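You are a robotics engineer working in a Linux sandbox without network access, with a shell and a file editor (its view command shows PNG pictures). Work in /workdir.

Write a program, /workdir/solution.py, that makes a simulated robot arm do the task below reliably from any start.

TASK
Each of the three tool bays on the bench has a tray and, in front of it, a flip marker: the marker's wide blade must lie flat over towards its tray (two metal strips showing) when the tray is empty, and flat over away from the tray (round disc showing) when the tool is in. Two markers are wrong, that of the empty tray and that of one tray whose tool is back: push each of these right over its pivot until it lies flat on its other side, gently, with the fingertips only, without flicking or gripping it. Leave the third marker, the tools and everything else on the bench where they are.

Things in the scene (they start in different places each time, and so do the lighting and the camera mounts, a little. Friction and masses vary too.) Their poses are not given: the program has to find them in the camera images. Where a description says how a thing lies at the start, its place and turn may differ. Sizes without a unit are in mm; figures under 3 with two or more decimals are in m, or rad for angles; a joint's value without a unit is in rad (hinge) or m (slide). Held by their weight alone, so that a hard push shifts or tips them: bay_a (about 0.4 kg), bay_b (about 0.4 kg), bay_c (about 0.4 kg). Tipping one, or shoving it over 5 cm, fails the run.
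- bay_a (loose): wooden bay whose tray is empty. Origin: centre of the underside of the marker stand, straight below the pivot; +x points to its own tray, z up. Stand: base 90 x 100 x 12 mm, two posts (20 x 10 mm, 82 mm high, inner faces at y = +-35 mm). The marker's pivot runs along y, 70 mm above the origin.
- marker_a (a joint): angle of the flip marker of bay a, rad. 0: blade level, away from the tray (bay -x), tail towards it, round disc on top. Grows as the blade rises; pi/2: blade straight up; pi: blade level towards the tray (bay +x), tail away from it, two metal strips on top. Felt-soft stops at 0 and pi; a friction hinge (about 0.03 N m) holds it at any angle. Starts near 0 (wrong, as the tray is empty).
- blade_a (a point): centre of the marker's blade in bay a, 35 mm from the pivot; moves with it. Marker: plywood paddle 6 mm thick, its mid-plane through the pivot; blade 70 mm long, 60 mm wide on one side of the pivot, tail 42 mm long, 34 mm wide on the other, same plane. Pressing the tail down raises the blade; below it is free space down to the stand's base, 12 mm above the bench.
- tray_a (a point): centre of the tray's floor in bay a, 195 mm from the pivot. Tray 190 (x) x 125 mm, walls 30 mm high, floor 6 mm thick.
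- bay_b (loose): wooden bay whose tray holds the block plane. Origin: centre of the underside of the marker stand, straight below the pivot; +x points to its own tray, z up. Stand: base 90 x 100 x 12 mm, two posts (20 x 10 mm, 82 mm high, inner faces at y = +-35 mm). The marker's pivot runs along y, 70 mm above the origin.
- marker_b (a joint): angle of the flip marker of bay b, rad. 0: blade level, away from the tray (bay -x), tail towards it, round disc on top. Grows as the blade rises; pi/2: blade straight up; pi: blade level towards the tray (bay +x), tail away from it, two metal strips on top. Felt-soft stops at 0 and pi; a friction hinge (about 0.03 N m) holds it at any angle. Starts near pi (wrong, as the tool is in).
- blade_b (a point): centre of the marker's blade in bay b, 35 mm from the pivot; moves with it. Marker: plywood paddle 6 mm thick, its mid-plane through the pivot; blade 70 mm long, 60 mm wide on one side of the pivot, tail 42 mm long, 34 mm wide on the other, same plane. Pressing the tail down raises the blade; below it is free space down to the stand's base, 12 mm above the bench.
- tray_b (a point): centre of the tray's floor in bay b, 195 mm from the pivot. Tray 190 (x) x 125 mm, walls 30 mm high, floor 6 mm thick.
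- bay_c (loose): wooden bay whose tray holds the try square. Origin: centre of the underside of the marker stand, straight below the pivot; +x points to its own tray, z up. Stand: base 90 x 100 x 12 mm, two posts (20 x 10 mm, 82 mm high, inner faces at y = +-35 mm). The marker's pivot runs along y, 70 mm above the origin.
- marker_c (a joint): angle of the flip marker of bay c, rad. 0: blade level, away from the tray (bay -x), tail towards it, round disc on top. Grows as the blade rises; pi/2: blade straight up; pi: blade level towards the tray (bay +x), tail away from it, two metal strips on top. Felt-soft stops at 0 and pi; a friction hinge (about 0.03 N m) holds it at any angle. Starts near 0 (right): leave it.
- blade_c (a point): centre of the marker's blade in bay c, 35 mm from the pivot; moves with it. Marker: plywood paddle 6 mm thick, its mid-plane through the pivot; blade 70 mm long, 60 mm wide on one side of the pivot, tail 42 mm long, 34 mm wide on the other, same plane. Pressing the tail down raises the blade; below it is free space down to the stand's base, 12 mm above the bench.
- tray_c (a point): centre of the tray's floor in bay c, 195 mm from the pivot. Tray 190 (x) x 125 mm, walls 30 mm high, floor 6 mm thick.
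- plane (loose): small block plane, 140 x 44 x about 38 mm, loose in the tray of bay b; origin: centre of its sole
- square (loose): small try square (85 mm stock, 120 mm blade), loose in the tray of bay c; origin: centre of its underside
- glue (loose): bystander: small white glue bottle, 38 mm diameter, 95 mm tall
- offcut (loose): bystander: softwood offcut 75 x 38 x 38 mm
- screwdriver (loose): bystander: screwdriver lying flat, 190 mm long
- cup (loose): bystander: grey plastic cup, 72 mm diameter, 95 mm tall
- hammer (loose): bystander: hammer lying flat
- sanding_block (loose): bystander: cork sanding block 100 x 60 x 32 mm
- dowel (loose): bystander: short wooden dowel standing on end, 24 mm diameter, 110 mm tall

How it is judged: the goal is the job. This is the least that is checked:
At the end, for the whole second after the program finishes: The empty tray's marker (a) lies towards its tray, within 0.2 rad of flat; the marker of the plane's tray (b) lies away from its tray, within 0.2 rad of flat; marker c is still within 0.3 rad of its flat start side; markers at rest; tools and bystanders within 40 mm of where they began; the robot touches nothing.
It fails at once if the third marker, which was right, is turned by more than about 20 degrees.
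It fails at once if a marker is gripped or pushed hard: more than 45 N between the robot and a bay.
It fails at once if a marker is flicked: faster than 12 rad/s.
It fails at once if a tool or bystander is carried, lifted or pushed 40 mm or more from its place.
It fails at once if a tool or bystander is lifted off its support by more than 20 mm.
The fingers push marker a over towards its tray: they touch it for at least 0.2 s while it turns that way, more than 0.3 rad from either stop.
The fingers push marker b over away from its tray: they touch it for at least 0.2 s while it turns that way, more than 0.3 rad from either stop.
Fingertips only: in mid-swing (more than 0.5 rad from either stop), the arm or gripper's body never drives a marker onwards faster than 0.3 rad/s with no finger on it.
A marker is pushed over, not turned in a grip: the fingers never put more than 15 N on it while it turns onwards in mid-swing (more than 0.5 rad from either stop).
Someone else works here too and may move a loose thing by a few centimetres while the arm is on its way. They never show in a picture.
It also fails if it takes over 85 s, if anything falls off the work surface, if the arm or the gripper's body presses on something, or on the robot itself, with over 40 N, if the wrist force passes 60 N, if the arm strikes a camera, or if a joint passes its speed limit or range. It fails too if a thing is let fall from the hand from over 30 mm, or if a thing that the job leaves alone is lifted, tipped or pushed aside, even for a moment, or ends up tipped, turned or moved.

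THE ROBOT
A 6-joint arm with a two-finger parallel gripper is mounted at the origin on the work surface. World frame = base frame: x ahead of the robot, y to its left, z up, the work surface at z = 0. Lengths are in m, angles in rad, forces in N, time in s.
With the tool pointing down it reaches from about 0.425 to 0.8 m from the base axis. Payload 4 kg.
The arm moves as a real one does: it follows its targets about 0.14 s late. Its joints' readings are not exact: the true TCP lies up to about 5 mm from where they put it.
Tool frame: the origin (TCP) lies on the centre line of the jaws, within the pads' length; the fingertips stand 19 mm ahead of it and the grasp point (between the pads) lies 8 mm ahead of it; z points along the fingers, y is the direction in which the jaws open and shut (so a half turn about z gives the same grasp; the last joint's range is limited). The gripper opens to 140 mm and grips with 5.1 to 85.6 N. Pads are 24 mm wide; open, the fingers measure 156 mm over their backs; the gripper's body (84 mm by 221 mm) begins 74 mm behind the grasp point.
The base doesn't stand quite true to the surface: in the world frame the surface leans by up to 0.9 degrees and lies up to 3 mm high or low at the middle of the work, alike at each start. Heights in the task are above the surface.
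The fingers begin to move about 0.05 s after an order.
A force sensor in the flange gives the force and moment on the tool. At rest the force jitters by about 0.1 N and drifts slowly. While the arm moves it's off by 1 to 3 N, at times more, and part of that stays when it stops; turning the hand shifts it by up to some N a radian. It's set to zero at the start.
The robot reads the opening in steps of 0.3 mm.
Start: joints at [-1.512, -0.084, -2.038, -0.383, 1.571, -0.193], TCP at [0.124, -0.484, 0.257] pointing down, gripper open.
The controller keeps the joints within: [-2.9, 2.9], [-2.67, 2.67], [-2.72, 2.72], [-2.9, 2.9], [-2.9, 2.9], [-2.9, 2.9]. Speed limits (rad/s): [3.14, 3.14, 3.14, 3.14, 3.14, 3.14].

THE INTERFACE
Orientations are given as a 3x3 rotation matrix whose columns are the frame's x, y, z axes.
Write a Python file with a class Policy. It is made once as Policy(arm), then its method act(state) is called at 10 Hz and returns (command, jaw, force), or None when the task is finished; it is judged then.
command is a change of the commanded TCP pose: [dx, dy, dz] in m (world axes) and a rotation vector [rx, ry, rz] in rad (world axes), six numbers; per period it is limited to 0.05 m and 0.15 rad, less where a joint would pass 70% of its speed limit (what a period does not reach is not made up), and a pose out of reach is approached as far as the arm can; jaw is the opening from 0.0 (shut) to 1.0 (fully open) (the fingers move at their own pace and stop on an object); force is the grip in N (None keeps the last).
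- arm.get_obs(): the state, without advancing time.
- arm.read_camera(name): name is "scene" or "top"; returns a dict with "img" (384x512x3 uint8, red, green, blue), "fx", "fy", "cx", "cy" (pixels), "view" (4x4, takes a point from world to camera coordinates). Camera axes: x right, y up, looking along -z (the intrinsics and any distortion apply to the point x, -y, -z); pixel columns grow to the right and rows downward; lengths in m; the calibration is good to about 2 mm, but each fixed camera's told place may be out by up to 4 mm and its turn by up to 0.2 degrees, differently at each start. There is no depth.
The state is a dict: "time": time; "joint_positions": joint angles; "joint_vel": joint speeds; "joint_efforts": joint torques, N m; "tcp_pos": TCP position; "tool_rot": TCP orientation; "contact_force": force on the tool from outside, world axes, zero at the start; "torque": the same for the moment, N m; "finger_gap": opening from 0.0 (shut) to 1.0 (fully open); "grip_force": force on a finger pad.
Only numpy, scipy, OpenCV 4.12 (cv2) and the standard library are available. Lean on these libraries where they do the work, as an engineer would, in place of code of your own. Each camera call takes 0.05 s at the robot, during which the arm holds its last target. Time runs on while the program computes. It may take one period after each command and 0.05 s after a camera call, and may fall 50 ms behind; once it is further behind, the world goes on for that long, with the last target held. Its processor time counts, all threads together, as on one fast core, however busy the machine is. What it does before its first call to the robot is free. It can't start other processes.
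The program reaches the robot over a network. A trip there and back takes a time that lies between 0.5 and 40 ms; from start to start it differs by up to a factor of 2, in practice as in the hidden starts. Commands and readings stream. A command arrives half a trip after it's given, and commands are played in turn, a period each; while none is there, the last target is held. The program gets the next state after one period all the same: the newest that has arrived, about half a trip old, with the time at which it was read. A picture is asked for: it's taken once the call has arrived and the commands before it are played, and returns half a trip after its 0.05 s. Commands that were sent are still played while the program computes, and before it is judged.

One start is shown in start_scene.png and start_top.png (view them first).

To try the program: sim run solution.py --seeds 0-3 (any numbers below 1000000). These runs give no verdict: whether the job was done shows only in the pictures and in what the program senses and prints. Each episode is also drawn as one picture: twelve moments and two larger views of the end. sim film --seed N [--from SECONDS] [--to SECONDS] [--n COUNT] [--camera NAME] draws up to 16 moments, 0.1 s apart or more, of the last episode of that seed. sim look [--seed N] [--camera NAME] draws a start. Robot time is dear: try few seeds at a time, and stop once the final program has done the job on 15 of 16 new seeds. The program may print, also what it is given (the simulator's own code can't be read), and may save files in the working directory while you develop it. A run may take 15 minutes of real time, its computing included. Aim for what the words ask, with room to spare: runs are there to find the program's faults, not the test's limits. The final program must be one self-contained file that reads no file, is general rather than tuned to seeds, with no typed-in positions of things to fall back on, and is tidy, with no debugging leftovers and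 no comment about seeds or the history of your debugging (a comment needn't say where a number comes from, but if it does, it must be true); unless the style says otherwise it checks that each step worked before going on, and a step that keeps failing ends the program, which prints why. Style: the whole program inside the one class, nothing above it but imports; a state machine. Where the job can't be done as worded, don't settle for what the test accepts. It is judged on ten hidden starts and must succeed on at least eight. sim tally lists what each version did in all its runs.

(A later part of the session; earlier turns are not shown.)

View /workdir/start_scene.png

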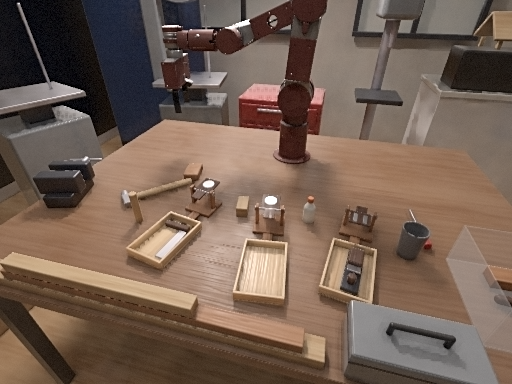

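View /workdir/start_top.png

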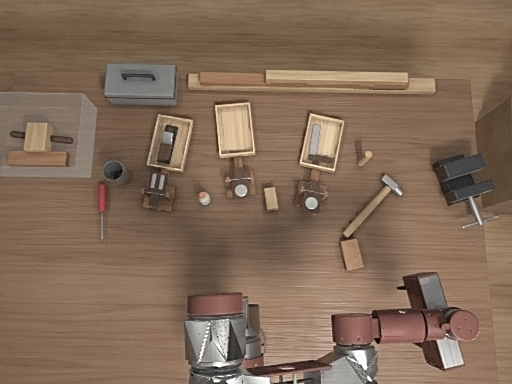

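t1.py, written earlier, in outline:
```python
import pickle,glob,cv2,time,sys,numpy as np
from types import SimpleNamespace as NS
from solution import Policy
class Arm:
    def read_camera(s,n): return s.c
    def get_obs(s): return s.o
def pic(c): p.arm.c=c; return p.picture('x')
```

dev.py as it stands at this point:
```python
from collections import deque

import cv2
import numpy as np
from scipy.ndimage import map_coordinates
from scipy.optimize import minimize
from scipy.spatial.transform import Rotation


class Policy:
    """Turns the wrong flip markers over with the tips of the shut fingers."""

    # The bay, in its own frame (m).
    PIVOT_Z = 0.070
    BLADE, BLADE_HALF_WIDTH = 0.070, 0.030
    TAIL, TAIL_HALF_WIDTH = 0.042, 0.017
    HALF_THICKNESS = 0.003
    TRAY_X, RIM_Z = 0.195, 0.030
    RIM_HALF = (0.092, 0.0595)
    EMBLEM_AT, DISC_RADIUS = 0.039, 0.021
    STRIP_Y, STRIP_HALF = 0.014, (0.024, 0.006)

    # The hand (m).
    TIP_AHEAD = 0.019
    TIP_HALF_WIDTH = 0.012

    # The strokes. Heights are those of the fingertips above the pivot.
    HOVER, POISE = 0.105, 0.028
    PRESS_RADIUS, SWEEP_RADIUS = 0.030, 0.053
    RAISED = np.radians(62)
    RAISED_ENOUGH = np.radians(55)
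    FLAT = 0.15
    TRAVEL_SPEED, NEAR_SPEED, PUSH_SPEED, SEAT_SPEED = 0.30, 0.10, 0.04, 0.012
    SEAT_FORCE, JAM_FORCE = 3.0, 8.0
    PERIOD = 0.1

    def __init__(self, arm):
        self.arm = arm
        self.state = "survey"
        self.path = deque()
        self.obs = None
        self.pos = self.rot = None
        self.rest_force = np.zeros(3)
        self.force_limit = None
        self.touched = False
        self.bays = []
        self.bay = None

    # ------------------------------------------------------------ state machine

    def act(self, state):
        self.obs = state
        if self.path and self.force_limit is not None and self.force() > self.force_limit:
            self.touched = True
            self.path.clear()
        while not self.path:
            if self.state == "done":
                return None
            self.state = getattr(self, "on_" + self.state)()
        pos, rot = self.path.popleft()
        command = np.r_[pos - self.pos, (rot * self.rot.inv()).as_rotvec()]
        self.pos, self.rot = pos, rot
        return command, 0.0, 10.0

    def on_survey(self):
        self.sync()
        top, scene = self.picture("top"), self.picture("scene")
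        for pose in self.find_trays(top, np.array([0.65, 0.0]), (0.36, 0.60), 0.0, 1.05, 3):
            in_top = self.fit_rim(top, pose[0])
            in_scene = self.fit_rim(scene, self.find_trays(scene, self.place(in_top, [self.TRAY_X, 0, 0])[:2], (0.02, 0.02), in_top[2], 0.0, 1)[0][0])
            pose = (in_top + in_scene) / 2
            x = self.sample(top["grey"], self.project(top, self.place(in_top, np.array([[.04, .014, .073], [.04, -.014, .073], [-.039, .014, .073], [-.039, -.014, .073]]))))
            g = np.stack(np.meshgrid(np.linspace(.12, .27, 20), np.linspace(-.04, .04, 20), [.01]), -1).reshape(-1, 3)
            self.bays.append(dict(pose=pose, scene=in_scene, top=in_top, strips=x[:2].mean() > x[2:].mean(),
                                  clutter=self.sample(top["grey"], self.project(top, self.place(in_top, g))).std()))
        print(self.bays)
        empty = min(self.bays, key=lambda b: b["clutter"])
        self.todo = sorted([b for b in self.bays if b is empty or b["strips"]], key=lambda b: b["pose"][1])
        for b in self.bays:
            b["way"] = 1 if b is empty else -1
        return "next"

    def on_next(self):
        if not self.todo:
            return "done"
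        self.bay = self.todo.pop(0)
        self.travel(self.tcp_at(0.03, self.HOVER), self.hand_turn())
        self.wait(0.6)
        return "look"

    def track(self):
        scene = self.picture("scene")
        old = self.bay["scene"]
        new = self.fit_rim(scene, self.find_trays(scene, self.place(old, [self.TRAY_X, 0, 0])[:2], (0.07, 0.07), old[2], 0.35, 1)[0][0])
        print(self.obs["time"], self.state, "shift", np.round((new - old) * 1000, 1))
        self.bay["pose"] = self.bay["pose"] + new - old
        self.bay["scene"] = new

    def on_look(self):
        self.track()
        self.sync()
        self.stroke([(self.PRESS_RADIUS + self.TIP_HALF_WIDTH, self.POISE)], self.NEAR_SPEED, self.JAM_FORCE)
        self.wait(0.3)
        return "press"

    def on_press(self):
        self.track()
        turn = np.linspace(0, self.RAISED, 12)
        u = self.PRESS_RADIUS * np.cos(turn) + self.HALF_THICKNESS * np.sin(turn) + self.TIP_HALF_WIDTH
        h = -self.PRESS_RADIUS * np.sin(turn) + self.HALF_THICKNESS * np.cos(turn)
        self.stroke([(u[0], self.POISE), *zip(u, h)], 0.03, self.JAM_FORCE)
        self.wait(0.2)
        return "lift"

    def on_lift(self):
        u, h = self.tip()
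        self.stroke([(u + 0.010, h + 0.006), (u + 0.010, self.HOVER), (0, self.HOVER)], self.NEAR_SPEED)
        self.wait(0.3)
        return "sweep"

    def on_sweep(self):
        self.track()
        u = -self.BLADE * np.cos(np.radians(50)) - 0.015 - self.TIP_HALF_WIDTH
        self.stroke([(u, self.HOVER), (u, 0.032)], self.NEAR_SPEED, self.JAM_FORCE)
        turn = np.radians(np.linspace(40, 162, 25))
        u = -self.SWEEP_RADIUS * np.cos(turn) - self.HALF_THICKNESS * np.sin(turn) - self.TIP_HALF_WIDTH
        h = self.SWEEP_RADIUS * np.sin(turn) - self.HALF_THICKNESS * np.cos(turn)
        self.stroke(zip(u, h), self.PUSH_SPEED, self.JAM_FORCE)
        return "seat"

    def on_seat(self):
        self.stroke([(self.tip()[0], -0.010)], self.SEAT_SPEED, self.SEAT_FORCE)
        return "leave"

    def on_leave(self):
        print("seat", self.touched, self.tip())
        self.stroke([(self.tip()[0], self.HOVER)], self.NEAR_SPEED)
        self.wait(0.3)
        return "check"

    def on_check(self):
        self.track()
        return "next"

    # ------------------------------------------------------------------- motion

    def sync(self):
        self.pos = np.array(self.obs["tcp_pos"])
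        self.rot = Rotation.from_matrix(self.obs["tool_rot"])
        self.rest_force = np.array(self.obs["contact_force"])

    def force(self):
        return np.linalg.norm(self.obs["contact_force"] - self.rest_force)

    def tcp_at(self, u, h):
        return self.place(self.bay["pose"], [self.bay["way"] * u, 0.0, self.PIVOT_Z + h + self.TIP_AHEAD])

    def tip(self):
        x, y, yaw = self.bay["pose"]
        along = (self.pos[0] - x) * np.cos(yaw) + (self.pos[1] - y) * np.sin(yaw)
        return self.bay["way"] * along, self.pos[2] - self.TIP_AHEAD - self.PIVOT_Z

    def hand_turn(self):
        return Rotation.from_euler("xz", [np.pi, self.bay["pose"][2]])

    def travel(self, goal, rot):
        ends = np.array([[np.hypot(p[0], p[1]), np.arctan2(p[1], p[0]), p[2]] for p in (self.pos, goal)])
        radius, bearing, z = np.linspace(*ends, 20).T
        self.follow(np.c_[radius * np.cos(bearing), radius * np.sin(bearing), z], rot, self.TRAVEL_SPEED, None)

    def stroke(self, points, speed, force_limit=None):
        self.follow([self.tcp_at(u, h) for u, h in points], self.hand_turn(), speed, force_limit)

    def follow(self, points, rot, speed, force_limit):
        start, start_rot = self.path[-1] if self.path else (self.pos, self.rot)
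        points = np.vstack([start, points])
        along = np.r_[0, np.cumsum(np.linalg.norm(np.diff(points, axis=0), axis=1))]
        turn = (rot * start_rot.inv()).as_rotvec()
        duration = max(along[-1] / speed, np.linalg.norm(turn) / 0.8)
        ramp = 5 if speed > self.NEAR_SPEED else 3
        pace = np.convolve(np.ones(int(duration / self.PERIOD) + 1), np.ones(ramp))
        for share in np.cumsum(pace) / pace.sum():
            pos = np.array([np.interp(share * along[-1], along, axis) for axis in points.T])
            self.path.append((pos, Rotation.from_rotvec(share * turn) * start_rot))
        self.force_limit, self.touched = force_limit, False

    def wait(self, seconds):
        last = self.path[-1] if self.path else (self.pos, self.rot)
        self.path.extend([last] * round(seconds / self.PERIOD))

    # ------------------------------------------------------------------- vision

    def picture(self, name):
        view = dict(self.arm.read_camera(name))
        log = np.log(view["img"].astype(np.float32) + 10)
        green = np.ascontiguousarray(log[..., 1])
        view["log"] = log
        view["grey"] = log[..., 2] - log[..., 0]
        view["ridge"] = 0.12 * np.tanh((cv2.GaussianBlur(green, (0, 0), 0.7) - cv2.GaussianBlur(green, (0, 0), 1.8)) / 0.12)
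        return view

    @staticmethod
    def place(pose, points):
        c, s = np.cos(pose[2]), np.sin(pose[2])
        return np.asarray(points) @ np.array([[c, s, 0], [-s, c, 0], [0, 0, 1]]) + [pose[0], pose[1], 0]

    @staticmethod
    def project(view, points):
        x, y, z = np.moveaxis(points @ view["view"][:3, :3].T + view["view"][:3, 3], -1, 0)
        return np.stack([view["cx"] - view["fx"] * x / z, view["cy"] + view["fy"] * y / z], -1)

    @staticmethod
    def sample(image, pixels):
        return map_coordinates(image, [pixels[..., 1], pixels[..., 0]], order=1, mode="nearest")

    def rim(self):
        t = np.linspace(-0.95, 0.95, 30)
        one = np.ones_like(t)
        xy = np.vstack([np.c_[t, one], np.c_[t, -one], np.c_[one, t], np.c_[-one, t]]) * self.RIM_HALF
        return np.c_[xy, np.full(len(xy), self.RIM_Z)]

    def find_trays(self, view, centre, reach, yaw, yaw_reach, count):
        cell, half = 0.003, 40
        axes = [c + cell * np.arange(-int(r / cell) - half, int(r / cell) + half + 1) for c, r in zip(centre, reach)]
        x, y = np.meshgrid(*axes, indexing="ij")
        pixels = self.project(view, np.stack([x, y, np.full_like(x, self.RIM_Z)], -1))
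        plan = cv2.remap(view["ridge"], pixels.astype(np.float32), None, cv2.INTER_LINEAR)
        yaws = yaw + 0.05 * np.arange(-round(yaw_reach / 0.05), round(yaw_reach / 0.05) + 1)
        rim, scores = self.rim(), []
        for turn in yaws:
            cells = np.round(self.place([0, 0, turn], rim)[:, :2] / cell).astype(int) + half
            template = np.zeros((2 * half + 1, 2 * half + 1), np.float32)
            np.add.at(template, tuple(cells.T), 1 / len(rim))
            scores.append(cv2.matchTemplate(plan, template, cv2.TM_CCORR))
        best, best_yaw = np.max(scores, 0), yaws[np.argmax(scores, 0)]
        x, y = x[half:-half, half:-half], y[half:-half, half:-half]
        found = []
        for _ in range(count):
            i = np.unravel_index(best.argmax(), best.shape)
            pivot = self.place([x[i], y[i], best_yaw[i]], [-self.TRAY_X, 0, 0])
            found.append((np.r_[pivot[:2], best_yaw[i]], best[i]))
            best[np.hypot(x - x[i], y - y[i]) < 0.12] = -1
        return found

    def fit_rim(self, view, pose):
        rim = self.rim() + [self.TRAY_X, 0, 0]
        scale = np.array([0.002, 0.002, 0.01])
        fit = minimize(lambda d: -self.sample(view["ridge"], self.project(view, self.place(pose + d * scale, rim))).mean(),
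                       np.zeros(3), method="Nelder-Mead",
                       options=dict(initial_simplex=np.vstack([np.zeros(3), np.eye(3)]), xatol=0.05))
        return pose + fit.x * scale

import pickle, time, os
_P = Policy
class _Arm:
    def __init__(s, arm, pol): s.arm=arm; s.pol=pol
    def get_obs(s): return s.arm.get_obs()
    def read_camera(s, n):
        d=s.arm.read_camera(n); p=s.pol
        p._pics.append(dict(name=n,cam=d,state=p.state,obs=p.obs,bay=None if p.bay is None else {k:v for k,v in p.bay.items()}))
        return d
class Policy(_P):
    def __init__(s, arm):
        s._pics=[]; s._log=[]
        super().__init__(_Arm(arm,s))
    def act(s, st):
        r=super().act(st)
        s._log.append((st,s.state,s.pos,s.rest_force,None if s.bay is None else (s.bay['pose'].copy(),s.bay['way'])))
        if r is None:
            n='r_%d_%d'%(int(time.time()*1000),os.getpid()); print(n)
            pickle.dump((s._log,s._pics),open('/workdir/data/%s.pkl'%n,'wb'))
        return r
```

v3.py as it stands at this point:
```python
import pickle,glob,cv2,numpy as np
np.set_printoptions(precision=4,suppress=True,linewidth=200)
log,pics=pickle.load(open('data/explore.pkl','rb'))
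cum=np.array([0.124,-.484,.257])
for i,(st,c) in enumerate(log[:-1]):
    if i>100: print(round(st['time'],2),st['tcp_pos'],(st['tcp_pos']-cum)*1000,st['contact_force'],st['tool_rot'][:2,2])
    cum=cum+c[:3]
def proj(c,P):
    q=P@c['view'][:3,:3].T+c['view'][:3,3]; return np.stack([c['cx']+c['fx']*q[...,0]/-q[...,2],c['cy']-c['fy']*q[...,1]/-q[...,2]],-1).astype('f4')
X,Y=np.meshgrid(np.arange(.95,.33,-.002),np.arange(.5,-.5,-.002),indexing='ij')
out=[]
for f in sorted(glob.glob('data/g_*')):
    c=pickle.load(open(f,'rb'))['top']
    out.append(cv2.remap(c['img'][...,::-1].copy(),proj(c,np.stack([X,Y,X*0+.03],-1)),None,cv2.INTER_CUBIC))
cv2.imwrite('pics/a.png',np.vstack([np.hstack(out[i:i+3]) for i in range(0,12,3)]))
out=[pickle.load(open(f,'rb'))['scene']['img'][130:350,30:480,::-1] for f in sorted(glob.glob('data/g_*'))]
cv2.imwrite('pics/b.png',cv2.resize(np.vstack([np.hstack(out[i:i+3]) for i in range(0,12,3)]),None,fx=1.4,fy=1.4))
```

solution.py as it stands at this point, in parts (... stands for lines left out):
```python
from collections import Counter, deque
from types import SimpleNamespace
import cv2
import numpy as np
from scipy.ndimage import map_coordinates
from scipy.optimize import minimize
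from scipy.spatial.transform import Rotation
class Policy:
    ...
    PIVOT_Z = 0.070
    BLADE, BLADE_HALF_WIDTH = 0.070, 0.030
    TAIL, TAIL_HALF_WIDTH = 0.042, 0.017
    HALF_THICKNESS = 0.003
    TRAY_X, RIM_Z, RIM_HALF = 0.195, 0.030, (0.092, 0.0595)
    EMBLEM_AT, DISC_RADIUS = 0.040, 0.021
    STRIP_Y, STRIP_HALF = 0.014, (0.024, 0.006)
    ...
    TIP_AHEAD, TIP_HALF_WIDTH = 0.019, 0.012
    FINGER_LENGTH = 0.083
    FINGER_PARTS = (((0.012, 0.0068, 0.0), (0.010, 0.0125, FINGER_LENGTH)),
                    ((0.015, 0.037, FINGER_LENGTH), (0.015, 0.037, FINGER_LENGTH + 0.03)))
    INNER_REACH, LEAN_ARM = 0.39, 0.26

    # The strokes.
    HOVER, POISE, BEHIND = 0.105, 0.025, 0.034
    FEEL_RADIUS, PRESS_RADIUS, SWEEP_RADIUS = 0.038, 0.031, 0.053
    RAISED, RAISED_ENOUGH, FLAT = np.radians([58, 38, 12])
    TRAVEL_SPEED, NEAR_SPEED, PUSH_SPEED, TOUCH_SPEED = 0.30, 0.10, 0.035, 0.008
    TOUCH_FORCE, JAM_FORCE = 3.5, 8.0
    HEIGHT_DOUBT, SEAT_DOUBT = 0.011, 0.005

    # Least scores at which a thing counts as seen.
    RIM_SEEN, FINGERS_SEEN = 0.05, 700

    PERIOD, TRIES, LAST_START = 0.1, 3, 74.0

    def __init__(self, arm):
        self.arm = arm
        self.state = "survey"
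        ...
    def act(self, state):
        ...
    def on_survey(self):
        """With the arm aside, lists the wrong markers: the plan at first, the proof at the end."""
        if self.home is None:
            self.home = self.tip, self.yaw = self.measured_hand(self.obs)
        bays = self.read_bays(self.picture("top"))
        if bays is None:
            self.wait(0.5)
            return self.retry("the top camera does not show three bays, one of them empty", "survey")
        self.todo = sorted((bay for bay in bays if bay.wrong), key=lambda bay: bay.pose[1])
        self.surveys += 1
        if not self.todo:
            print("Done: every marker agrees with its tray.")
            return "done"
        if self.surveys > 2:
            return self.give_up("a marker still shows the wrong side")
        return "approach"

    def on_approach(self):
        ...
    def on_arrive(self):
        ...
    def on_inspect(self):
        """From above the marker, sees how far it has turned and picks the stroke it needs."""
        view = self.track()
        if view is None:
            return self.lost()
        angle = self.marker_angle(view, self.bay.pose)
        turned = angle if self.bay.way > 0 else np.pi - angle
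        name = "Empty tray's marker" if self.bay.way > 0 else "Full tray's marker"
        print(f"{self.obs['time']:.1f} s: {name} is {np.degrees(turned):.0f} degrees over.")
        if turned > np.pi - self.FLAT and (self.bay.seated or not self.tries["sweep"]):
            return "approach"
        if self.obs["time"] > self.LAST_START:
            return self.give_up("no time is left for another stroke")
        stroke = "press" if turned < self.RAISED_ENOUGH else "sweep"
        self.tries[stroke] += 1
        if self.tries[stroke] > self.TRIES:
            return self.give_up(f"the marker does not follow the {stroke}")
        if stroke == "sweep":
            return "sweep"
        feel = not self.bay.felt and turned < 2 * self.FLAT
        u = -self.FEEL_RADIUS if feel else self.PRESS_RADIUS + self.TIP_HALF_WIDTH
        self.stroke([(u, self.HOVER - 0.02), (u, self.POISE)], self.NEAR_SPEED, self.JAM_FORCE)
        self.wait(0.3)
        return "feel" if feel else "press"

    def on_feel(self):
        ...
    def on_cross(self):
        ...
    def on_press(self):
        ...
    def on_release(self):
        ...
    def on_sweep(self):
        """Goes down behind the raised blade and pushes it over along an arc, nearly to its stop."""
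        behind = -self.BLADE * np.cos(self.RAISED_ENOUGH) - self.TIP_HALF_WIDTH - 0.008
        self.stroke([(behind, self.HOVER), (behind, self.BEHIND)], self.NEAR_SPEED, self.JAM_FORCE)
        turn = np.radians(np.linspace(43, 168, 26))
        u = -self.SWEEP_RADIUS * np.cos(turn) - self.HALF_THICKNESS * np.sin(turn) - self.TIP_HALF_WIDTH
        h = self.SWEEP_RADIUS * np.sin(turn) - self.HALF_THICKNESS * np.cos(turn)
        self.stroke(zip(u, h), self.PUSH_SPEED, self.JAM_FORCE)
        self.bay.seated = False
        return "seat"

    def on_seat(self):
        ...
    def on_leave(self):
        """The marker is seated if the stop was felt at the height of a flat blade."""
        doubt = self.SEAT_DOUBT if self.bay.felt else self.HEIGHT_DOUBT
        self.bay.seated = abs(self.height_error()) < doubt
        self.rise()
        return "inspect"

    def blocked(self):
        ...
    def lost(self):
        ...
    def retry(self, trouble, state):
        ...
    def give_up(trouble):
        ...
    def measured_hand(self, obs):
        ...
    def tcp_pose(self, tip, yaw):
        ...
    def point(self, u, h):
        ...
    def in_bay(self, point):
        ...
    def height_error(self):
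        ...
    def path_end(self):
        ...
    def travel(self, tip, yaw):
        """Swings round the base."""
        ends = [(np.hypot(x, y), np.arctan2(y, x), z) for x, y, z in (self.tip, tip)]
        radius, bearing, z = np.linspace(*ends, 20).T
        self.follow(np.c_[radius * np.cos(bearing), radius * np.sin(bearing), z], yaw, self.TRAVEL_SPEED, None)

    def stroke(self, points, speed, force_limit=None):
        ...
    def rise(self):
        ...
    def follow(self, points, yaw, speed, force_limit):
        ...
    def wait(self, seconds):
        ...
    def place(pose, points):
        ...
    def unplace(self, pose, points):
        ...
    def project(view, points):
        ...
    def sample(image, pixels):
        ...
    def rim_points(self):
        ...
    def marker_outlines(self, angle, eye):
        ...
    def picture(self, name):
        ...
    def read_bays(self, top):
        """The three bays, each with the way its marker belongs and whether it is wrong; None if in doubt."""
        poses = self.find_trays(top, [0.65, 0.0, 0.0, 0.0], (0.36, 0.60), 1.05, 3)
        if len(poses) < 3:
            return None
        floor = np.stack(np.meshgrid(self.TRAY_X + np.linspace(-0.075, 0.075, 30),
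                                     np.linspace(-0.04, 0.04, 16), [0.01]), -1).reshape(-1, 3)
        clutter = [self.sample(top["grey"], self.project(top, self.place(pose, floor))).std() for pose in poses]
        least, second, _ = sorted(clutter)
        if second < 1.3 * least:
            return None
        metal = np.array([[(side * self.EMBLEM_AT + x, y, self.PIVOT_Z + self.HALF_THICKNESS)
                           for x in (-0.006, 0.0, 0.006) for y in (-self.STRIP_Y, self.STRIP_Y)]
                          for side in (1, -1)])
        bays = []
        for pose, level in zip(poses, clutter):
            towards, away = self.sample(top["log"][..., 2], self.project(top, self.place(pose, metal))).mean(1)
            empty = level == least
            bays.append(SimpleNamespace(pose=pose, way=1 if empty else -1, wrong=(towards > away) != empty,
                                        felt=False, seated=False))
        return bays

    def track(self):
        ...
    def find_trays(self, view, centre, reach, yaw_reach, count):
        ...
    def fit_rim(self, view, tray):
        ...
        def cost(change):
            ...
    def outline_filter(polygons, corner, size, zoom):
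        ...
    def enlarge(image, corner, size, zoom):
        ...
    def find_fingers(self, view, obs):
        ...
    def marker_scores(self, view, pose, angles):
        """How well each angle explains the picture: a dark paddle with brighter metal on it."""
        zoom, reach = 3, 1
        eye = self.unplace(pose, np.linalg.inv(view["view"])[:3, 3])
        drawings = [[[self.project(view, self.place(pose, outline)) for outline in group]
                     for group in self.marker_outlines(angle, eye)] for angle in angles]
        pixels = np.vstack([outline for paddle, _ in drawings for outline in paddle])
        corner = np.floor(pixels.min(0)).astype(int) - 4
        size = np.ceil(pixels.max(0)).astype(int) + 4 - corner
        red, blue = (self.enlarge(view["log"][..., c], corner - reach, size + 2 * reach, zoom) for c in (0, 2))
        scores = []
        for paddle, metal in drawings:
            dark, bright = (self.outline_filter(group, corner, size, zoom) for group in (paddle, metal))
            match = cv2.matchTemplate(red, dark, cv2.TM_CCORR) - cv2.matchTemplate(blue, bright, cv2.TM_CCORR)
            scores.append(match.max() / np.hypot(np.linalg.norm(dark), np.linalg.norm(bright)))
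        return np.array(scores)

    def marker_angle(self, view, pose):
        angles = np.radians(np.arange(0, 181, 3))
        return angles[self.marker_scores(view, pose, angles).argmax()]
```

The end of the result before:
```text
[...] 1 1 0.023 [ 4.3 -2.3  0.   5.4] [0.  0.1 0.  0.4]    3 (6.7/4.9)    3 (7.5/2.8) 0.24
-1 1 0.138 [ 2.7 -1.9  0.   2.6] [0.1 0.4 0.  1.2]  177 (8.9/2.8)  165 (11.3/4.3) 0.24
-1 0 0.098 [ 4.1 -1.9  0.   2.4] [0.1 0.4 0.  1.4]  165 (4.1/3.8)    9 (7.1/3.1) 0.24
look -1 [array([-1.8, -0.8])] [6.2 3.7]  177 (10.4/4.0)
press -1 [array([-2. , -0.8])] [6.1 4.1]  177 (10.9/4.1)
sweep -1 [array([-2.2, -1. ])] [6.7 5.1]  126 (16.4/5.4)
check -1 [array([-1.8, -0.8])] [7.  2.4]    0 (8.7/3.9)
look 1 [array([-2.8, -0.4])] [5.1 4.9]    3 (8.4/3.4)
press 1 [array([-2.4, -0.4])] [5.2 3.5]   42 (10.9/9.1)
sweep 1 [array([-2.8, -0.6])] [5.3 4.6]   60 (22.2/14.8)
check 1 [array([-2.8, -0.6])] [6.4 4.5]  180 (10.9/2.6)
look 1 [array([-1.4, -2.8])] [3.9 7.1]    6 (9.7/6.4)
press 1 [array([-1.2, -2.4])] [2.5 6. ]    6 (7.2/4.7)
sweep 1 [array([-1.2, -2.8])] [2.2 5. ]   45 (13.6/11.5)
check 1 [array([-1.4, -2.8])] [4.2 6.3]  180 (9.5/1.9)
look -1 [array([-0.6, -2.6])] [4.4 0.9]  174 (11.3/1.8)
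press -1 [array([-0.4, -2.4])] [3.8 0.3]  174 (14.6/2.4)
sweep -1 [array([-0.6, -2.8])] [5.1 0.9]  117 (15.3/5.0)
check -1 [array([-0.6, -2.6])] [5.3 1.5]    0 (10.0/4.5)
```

```bash
cd /workdir; cat > t2.py <<'E'
from t1 import *
D=[];M=[]
for f in sorted(glob.glob('data/g_*')):
    d=pickle.load(open(f,'rb'));top,sc=pic(d['top']),pic(d['scene'])
    for b in p.read_bays(top):
        pose=p.find_trays(sc,np.r_[p.place(b.pose,[.195,0,0]),b.pose[3]],(.075,.075),.35,1)[0]
        D.append((sc,pose,177 if (b.wrong and b.way<0) else 3))
        metal=np.array([[(side*.04+x,y,.073) for x in (-0.006,0,.006) for y in(-.014,.014)] for side in(1,-1)])
        M.append([abs(np.diff(p.sample(im,p.project(top,p.place(b.pose,metal))).mean(1))[0]) for im in(top['log'][...,2],top['grey'])])
print(np.min(M,0)*100,np.mean(M,0)*100)
for f in sorted(glob.glob('data/r_*'))[:2]:
    for q in pickle.load(open(f,'rb'))[1]:
        if q['bay'] is None or q['state'] not in('sweep','check'): continue
        x=q['bay']['pose'];p.bay=NS(pose=np.r_[x[:2],0.001,x[2]]);p.arm.c=q['cam'];p.arm.o=q['obs'];p.view_shifts=[]
        v=p.track();D.append((v,p.bay.pose,{('sweep',1):68,('sweep',-1):122,('check',1):180,('check',-1):0}[q['state'],q['bay']['way']]))
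for k1,k2 in((0,0),(.4,0),(.6,0),(.8,0),(.6,.5),(.75,.6)):
    r=[];e=[]
    for v,pose,t in D:
        L=v['log'];w=dict(v);w['log']=np.dstack([(L[...,0]-k1*L[...,2])/(1-.7*k1),L[...,1],(L[...,2]-k2*L[...,0])/(1-.7*k2)])
        s=p.marker_scores(w,pose,A);far=abs(np.degrees(A)-t)>30
        r.append(s[far].max()/s[~far].max());e.append(np.degrees(A[s.argmax()])-t)
    print(k1,k2,np.sort(r)[-6:]*100,np.abs(e[:36]).max(),np.array(e[36:]))
E
python3 t2.py
```

```text
[70.2 29.2] [92.  36.5]
0 0 [ 69.2  69.5  71.8  90.8  97.5 101.4] 162.0 [  4.   0.  -8.   0. -23.   0.  -5.   0.]
0.4 0 [71.  73.3 76.8 78.3 91.2 96.1] 9.000000000000002 [  4.   0.  -8.   0. -20.   0.  -5.   0.]
0.6 0 [76.9 78.3 81.9 91.5 94.4 95.6] 9.000000000000002 [  7.   3. -14.   0. -20.   0.  -5.   0.]
0.8 0 [ 84.8  84.8  87.9  88.1 101.9 118.8] 111.00000000000001 [ 13.   6. -50.  -6.   7.  -9.  -8.   3.]
0.6 0.5 [80.4 80.7 83.4 91.  94.1 96.2] 9.000000000000002 [  7.   3. -14.   0. -20.   0.  -5.   0.]
0.75 0.6 [ 86.9  87.8  87.9  88.2  90.7 112.8] 111.00000000000001 [ 7.  6.  7.  0.  7.  0. -8.  3.]
```

```bash
cd /workdir; python3 - <<'E'
s=open('solution.py').read()
a=s.index('        angle = self.marker_angle(view, self.bay.pose)');b=s.index('        if self.obs["time"] > self.LAST_START')
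s=s[:a]+'''        turned = 0.0
        if self.tries["press"]:
            turned = self.marker_turn(view, np.pi if self.tries["sweep"] else self.UPRIGHT)
            print(f"{self.obs['time']:.1f} s: the marker is {np.degrees(turned):.0f} degrees over.")
'''+s[b:]
s=s.replace('''    RAISED, RAISED_ENOUGH, FLAT = np.radians([58, 38, 12])
''','''    FLAT, RAISED_ENOUGH, RAISED, UPRIGHT = np.radians([18, 35, 58, 90])
''').replace('turned < 2 * self.FLAT','turned < self.FLAT')
s=s.replace('''        self.bay.seated = False
''','').replace('''                                        felt=False, seated=False))''','''                                        felt=False))''')
s=s.replace('''        doubt = self.SEAT_DOUBT if self.bay.felt else self.HEIGHT_DOUBT
        self.bay.seated = abs(self.height_error()) < doubt
        self.rise()
        return "inspect"
''','''        seated = abs(self.height_error()) < self.SEAT_DOUBT
        self.rise()
        if not seated:
            return self.retry("the blade is not felt on its stop", "inspect")
        print(f"{self.obs['time']:.1f} s: the marker lies on its stop.")
        return "approach"
''')
s=s.replace('''        ends = [(np.hypot(x, y), np.arctan2(y, x), z) for x, y, z in (self.tip, tip)]''','''        ends = [(np.hypot(x, y), np.arctan2(y, x), z) for x, y, z in (self.path_end()[0], tip)]''')
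s=s.replace('''        red, blue = (self.enlarge(view["log"][..., c], corner - reach, size + 2 * reach, zoom) for c in (0, 2))
''','''        red, blue = (self.enlarge(view["log"][..., c], corner - reach, size + 2 * reach, zoom) for c in (0, 2))
        wood = 1.3 * red - 0.45 * blue  # The paddle is both darker and less red than what lies behind it.
''').replace('cv2.matchTemplate(red, dark','cv2.matchTemplate(wood, dark')
a=s.index('    def marker_angle')
s=s[:a]+'''    def marker_turn(self, view, at_most):
        """How far the bay's marker has come from its wrong side."""
        turns = np.arange(0.0, at_most + 0.01, np.radians(3))
        angles = turns if self.bay.way > 0 else np.pi - turns
        return turns[self.marker_scores(view, self.bay.pose, angles).argmax()]
'''
s=s.replace('''            empty = level == least
''','''            if abs(towards - away) < self.METAL_SEEN:
                return None
            empty = level == least
''').replace("RIM_SEEN, FINGERS_SEEN = 0.05, 700","RIM_SEEN, METAL_SEEN, FINGERS_SEEN = 0.05, 0.2, 700")
s=s.replace("the top camera does not show three bays, one of them empty","the top camera does not clearly show three bays, one of them empty")
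open('solution.py','w').write(s)
l=open('logger.txt').read()
l=l.replace("{k:v for k,v in p.bay.items()}","dict(pose=p.bay.pose.copy(),way=p.bay.way)").replace("s.pos,s.rest_force","s.tip,s.rest_force").replace("(s.bay['pose'].copy(),s.bay['way'])","(s.bay.pose.copy(),s.bay.way)").replace("'r_%d","'s_%d")
l+='''    def track(s):
        old=s.bay.pose.copy(); v=super().track()
        d=(s.bay.pose-old)*1000
        s._tr=getattr(s,'_tr',[])+['%s%s'%(s.state[:2],np.round(d[[0,1,3]]).astype(int))]
        return v
    def on_leave(s):
        print('  way',s.bay.way,'pose',s.bay.pose.round(4),'r %.3f'%np.hypot(*s.bay.pose[:2]),'seat err %.1f'%(1000*s.height_error()),'shift',np.median(s.view_shifts,0).round(1),'ptp',np.ptp(s.view_shifts,axis=0).round(1),len(s.view_shifts),*s._tr); s._tr=[]
        return super().on_leave()
'''
open('logger.txt','w').write(l)
E
cat solution.py logger.txt > dev.py; sim run dev.py --seeds 0-3
cat > an.py <<'E'
import pickle,glob,sys,cv2,numpy as np
from solution import Policy
p=Policy(None);np.set_printoptions(precision=1,suppress=True,linewidth=200)
n=int(sys.argv[1]);rows=[]
for f in sorted(glob.glob('data/s_*'))[-n:]:
    log,pics=pickle.load(open(f,'rb'));out={}
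    for i,(st,s,tip,rf,b) in enumerate(log):
        if b is None or s in('arrive','survey'): continue
        F=np.linalg.norm(st['contact_force']-rf);k=(b[1],s)
        if s=='inspect' and log[i-1][1]=='release': pass
        out[k]=max(out.get(k,0),F)
    err=[(p.measured_hand(log[i][0])[0]-log[i-1][2])*1000 for i in range(1,len(log)) if log[i][1]=='release' and log[i-1][1]=='press']
    print(f[7:],' '.join('%d%s=%.1f'%(k[0],k[1][:3],v) for k,v in out.items() if k[1] in('release','seat','leave','cross')),'q3 %.2f'%min(x[0]['joint_positions'][2] for x in log),*err)
    row=[];ins=[q for q in pics if q['state']=='inspect']
    for q in ins[1::2][:2]:
        c=q['cam'];u=p.project(c,p.place(q['bay']['pose'],[0,0,.08])).astype(int)
        row.append(cv2.resize(c['img'][u[1]-35:u[1]+35,u[0]-35:u[0]+35,::-1],(240,240),interpolation=2))
    X,Y=np.meshgrid(np.linspace(.92,.32,240),np.linspace(.5,-.5,400),indexing='ij')
    for q in(pics[0],pics[-1]):
        row.append(cv2.remap(q['cam']['img'][...,::-1].copy(),p.project(q['cam'],np.stack([X,Y,X*0+.03],-1)).astype('f4'),None,2))
    row.append(cv2.absdiff(row[-1],row[-2]))
    r=np.hstack(row);rows.append(np.pad(r,((0,0),(0,1680-r.shape[1]),(0,0))))
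cv2.imwrite('pics/a.png',np.vstack(rows))
E
python3 an.py 4
```

View /workdir/pics/a.png

```text
seed 0: ran (53.29 s, 0.29 s of it while the program computed)
  peaks (forces smoothed over 0.04 s; joint_speed as a share of its limit): {'wrist_N': 7.62, 'joint_speed': 0.25}
  printed:
    14.3 s: the marker is 42 degrees over.
      way 1 pose [ 0.5455 -0.2389  0.0032  0.4168] r 0.596 seat err -0.5 shift [-1.2 -2.6] ptp [0.2 0.4] 4 in[-2  5 -8] fe[-1 -1  0] pr[ 2  2 -4] in[-2  0 -1]
    22.2 s: the marker lies on its stop.
    38.1 s: the marker is 63 degrees over.
      way -1 pose [ 0.4873  0.2755  0.0013 -0.0708] r 0.560 seat err 0.4 shift [-0.7 -2.5] ptp [0.4 0.4] 4 in[-2  1 -3] fe[-1  0  1] pr[ 1  0 -3] in[0 0 1]
    45.8 s: the marker lies on its stop.
    Done: every marker agrees with its tray.
    s_1799214428855_6561
seed 1: ran (51.13 s, 0.34 s of it while the program computed)
  peaks (forces smoothed over 0.04 s; joint_speed as a share of its limit): {'wrist_N': 9.88, 'joint_speed': 0.23}
  printed:
    14.2 s: the marker is 60 degrees over.
      way -1 pose [ 0.5418 -0.2502  0.0028  0.1974] r 0.597 seat err 0.5 shift [-2.  -0.7] ptp [0.2 0.4] 4 in[ 9 -1 -6] fe[-1  0  0] pr[3 1 5] in[ 0  0 -1]
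    21.9 s: the marker lies on its stop.
    36.8 s: the marker is 45 degrees over.
      way 1 pose [ 0.5055  0.0183  0.0024 -0.0803] r 0.506 seat err -0.4 shift [-2.6 -0.5] ptp [0.6 0.2] 4 in[ 9  0 -4] fe[ 0 -2  5] pr[ 3  0 -1] in[-1  1 -1]
    44.6 s: the marker lies on its stop.
    Done: every marker agrees with its tray.
    s_1799214428561_6564
seed 2: ran (52.73 s, 0.3 s of it while the program computed)
  peaks (forces smoothed over 0.04 s; joint_speed as a share of its limit): {'wrist_N': 11.97, 'joint_speed': 0.19}
  printed:
    14.5 s: the marker is 60 degrees over.
      way -1 pose [ 0.5147 -0.0076  0.002   0.016 ] r 0.515 seat err 0.5 shift [-0.1 -0.3] ptp [0.2 0.2] 4 in[-5  6  2] fe[0 0 0] pr[3 0 2] in[ 0  0 -1]
    22.3 s: the marker lies on its stop.
    37.2 s: the marker is 39 degrees over.
      way 1 pose [0.4314 0.2628 0.0021 0.0623] r 0.505 seat err -0.5 shift [ 0.2 -0.4] ptp [0.4 0.2] 4 in[-5  2 -2] fe[0 0 1] pr[ 3  0 -1] in[-3  0  0]
    45.3 s: the marker lies on its stop.
    Done: every marker agrees with its tray.
    s_1799214429739_6563
seed 3: ran (50.9 s, 0.31 s of it while the program computed)
  peaks (forces smoothed over 0.04 s; joint_speed as a share of its limit): {'wrist_N': 9.8, 'joint_speed': 0.19}
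  printed:
    13.7 s: the marker is 60 degrees over.
      way -1 pose [ 0.5435 -0.2542  0.0029 -0.1071] r 0.600 seat err 0.4 shift [-1.  -0.6] ptp [0.4 0.2] 4 in[ 0  8 -1] fe[ 0  1 -3] pr[2 0 6] in[ 0  0 -1]
    21.4 s: the marker lies on its stop.
    36.3 s: the marker is 39 degrees over.
      way 1 pose [ 0.4917  0.0219  0.0024 -0.2358] r 0.492 seat err -0.4 shift [-1.  -0.4] ptp [0.2 0. ] 4 in[ 1  9 -7] fe[ 0 -1  3] pr[ 3  1 -2] in[-2  1 -2]
    44.3 s: the marker lies on its stop.
    Done: every marker agrees with its tray.
    s_1799214428249_6565
seed 0 drawn, picture: /workdir/pics/film_20_0.png
seed 1 drawn, picture: /workdir/pics/film_20_1.png
seed 2 drawn, picture: /workdir/pics/film_20_2.png
seed 3 drawn, picture: /workdir/pics/film_20_3.png
4 run
1799214428249_6565.pkl -1cro=1.3 -1rel=3.1 -1sea=1.7 -1lea=1.3 1cro=1.1 1rel=2.5 1sea=3.0 1lea=3.0 q3 -2.52 [0.2 0.1 0.1] [-0.2  0.2  0. ]
1799214428561_6564.pkl -1cro=1.4 -1rel=2.3 -1sea=1.8 -1lea=1.4 1cro=0.7 1rel=2.8 1sea=3.5 1lea=1.6 q3 -2.48 [0.3 0.2 0. ] [-0.3  0.2 -0.2]
1799214428855_6561.pkl 1cro=1.1 1rel=2.5 1sea=2.3 1lea=1.4 -1cro=1.0 -1rel=2.4 -1sea=1.9 -1lea=1.1 q3 -2.18 [-0.2 -0.2 -0. ] [ 0.2 -0.  -0.2]
1799214429739_6563.pkl -1cro=1.1 -1rel=2.4 -1sea=1.6 -1lea=1.2 1cro=1.6 1rel=2.6 1sea=3.9 1lea=1.4 q3 -2.45 [0.2 0.  0.1] [-0.3  0.1 -0. ]
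```

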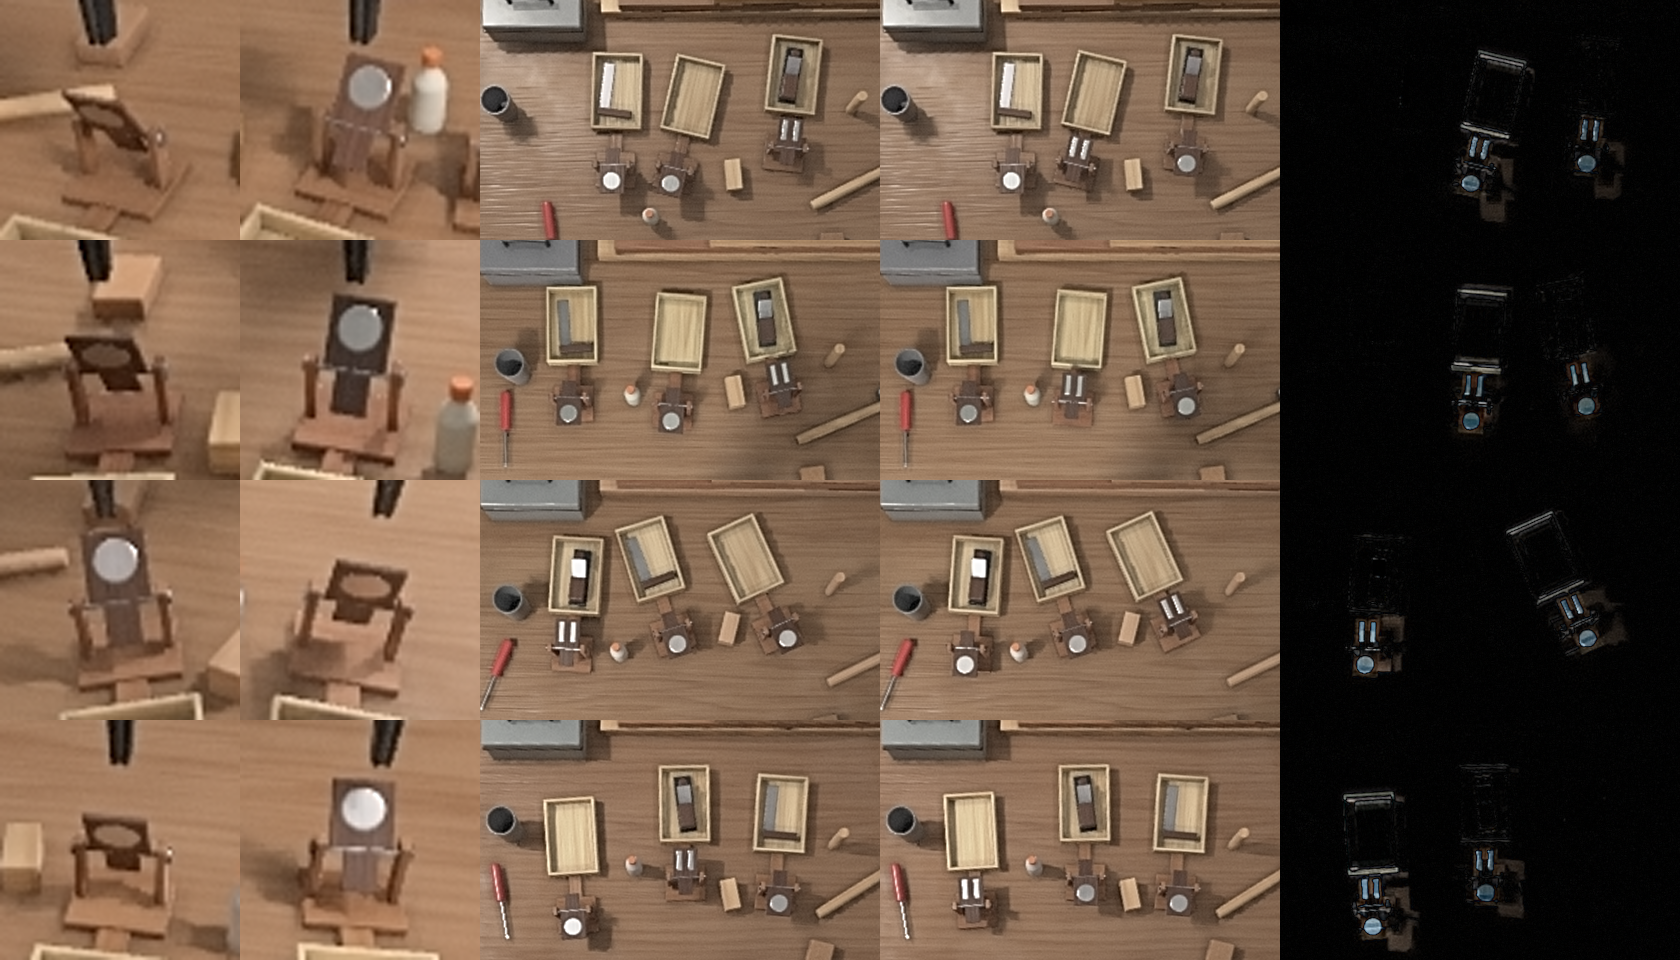

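```bash
cd /workdir; cat > tr.py <<'E'
import pickle,glob,sys,cv2,numpy as np
from solution import Policy
p=Policy(None);n=int(sys.argv[1])
im=np.full((n*250,1600,3),255,'u1')
for r,f in enumerate(sorted(glob.glob('data/s_*'))[-n:]):
    log,pics=pickle.load(open(f,'rb'))
    for c,(way,state) in enumerate(((1,'release'),(-1,'release'),(1,'seat'),(-1,'seat'))):
        R=[]
        for st,s,tip,rf,b in log:
            if b is None or b[1]!=way or s!=state: continue
            x=p.unplace(b[0],p.measured_hand(st)[0]);F=p.place([0,0,0,-b[0][3]],st['contact_force']-rf)
            if x[2]<.126: R.append((way*x[0]*1000,x[2]*1000-70,way*F[0],F[2]))
        R=np.array(R);t=(10-R[:,1])*9 if state=='release' else (R[:,0]+12+70)*3
        ok=(t>0)&(t<400);y0=r*250+130
        cv2.line(im,(c*400,y0),(c*400+400,y0),(0,0,0))
        for k in(-3,-2,-1,1,2,3): cv2.line(im,(c*400,y0-30*k),(c*400+390,y0-30*k),(225,225,225))
        for v in (range(-30,11,10) if state=='release' else range(-60,61,20)):
            cv2.putText(im,'|%d'%v,(c*400+int((10-v)*9 if state=='release' else (v+70)*3),y0+110),0,.4,(0,0,0))
        cv2.putText(im,'%d %s'%(way,state),(c*400+10,y0-105),0,.5,(0,0,0))
        for j,col in((2,(0,0,255)),(3,(255,0,0))): cv2.polylines(im,[np.c_[c*400+t,y0-30*R[:,j]][ok].astype('i4')],False,col,2)
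cv2.imwrite('pics/b.png',im)
E
python3 tr.py 4
```

View /workdir/pics/b.png

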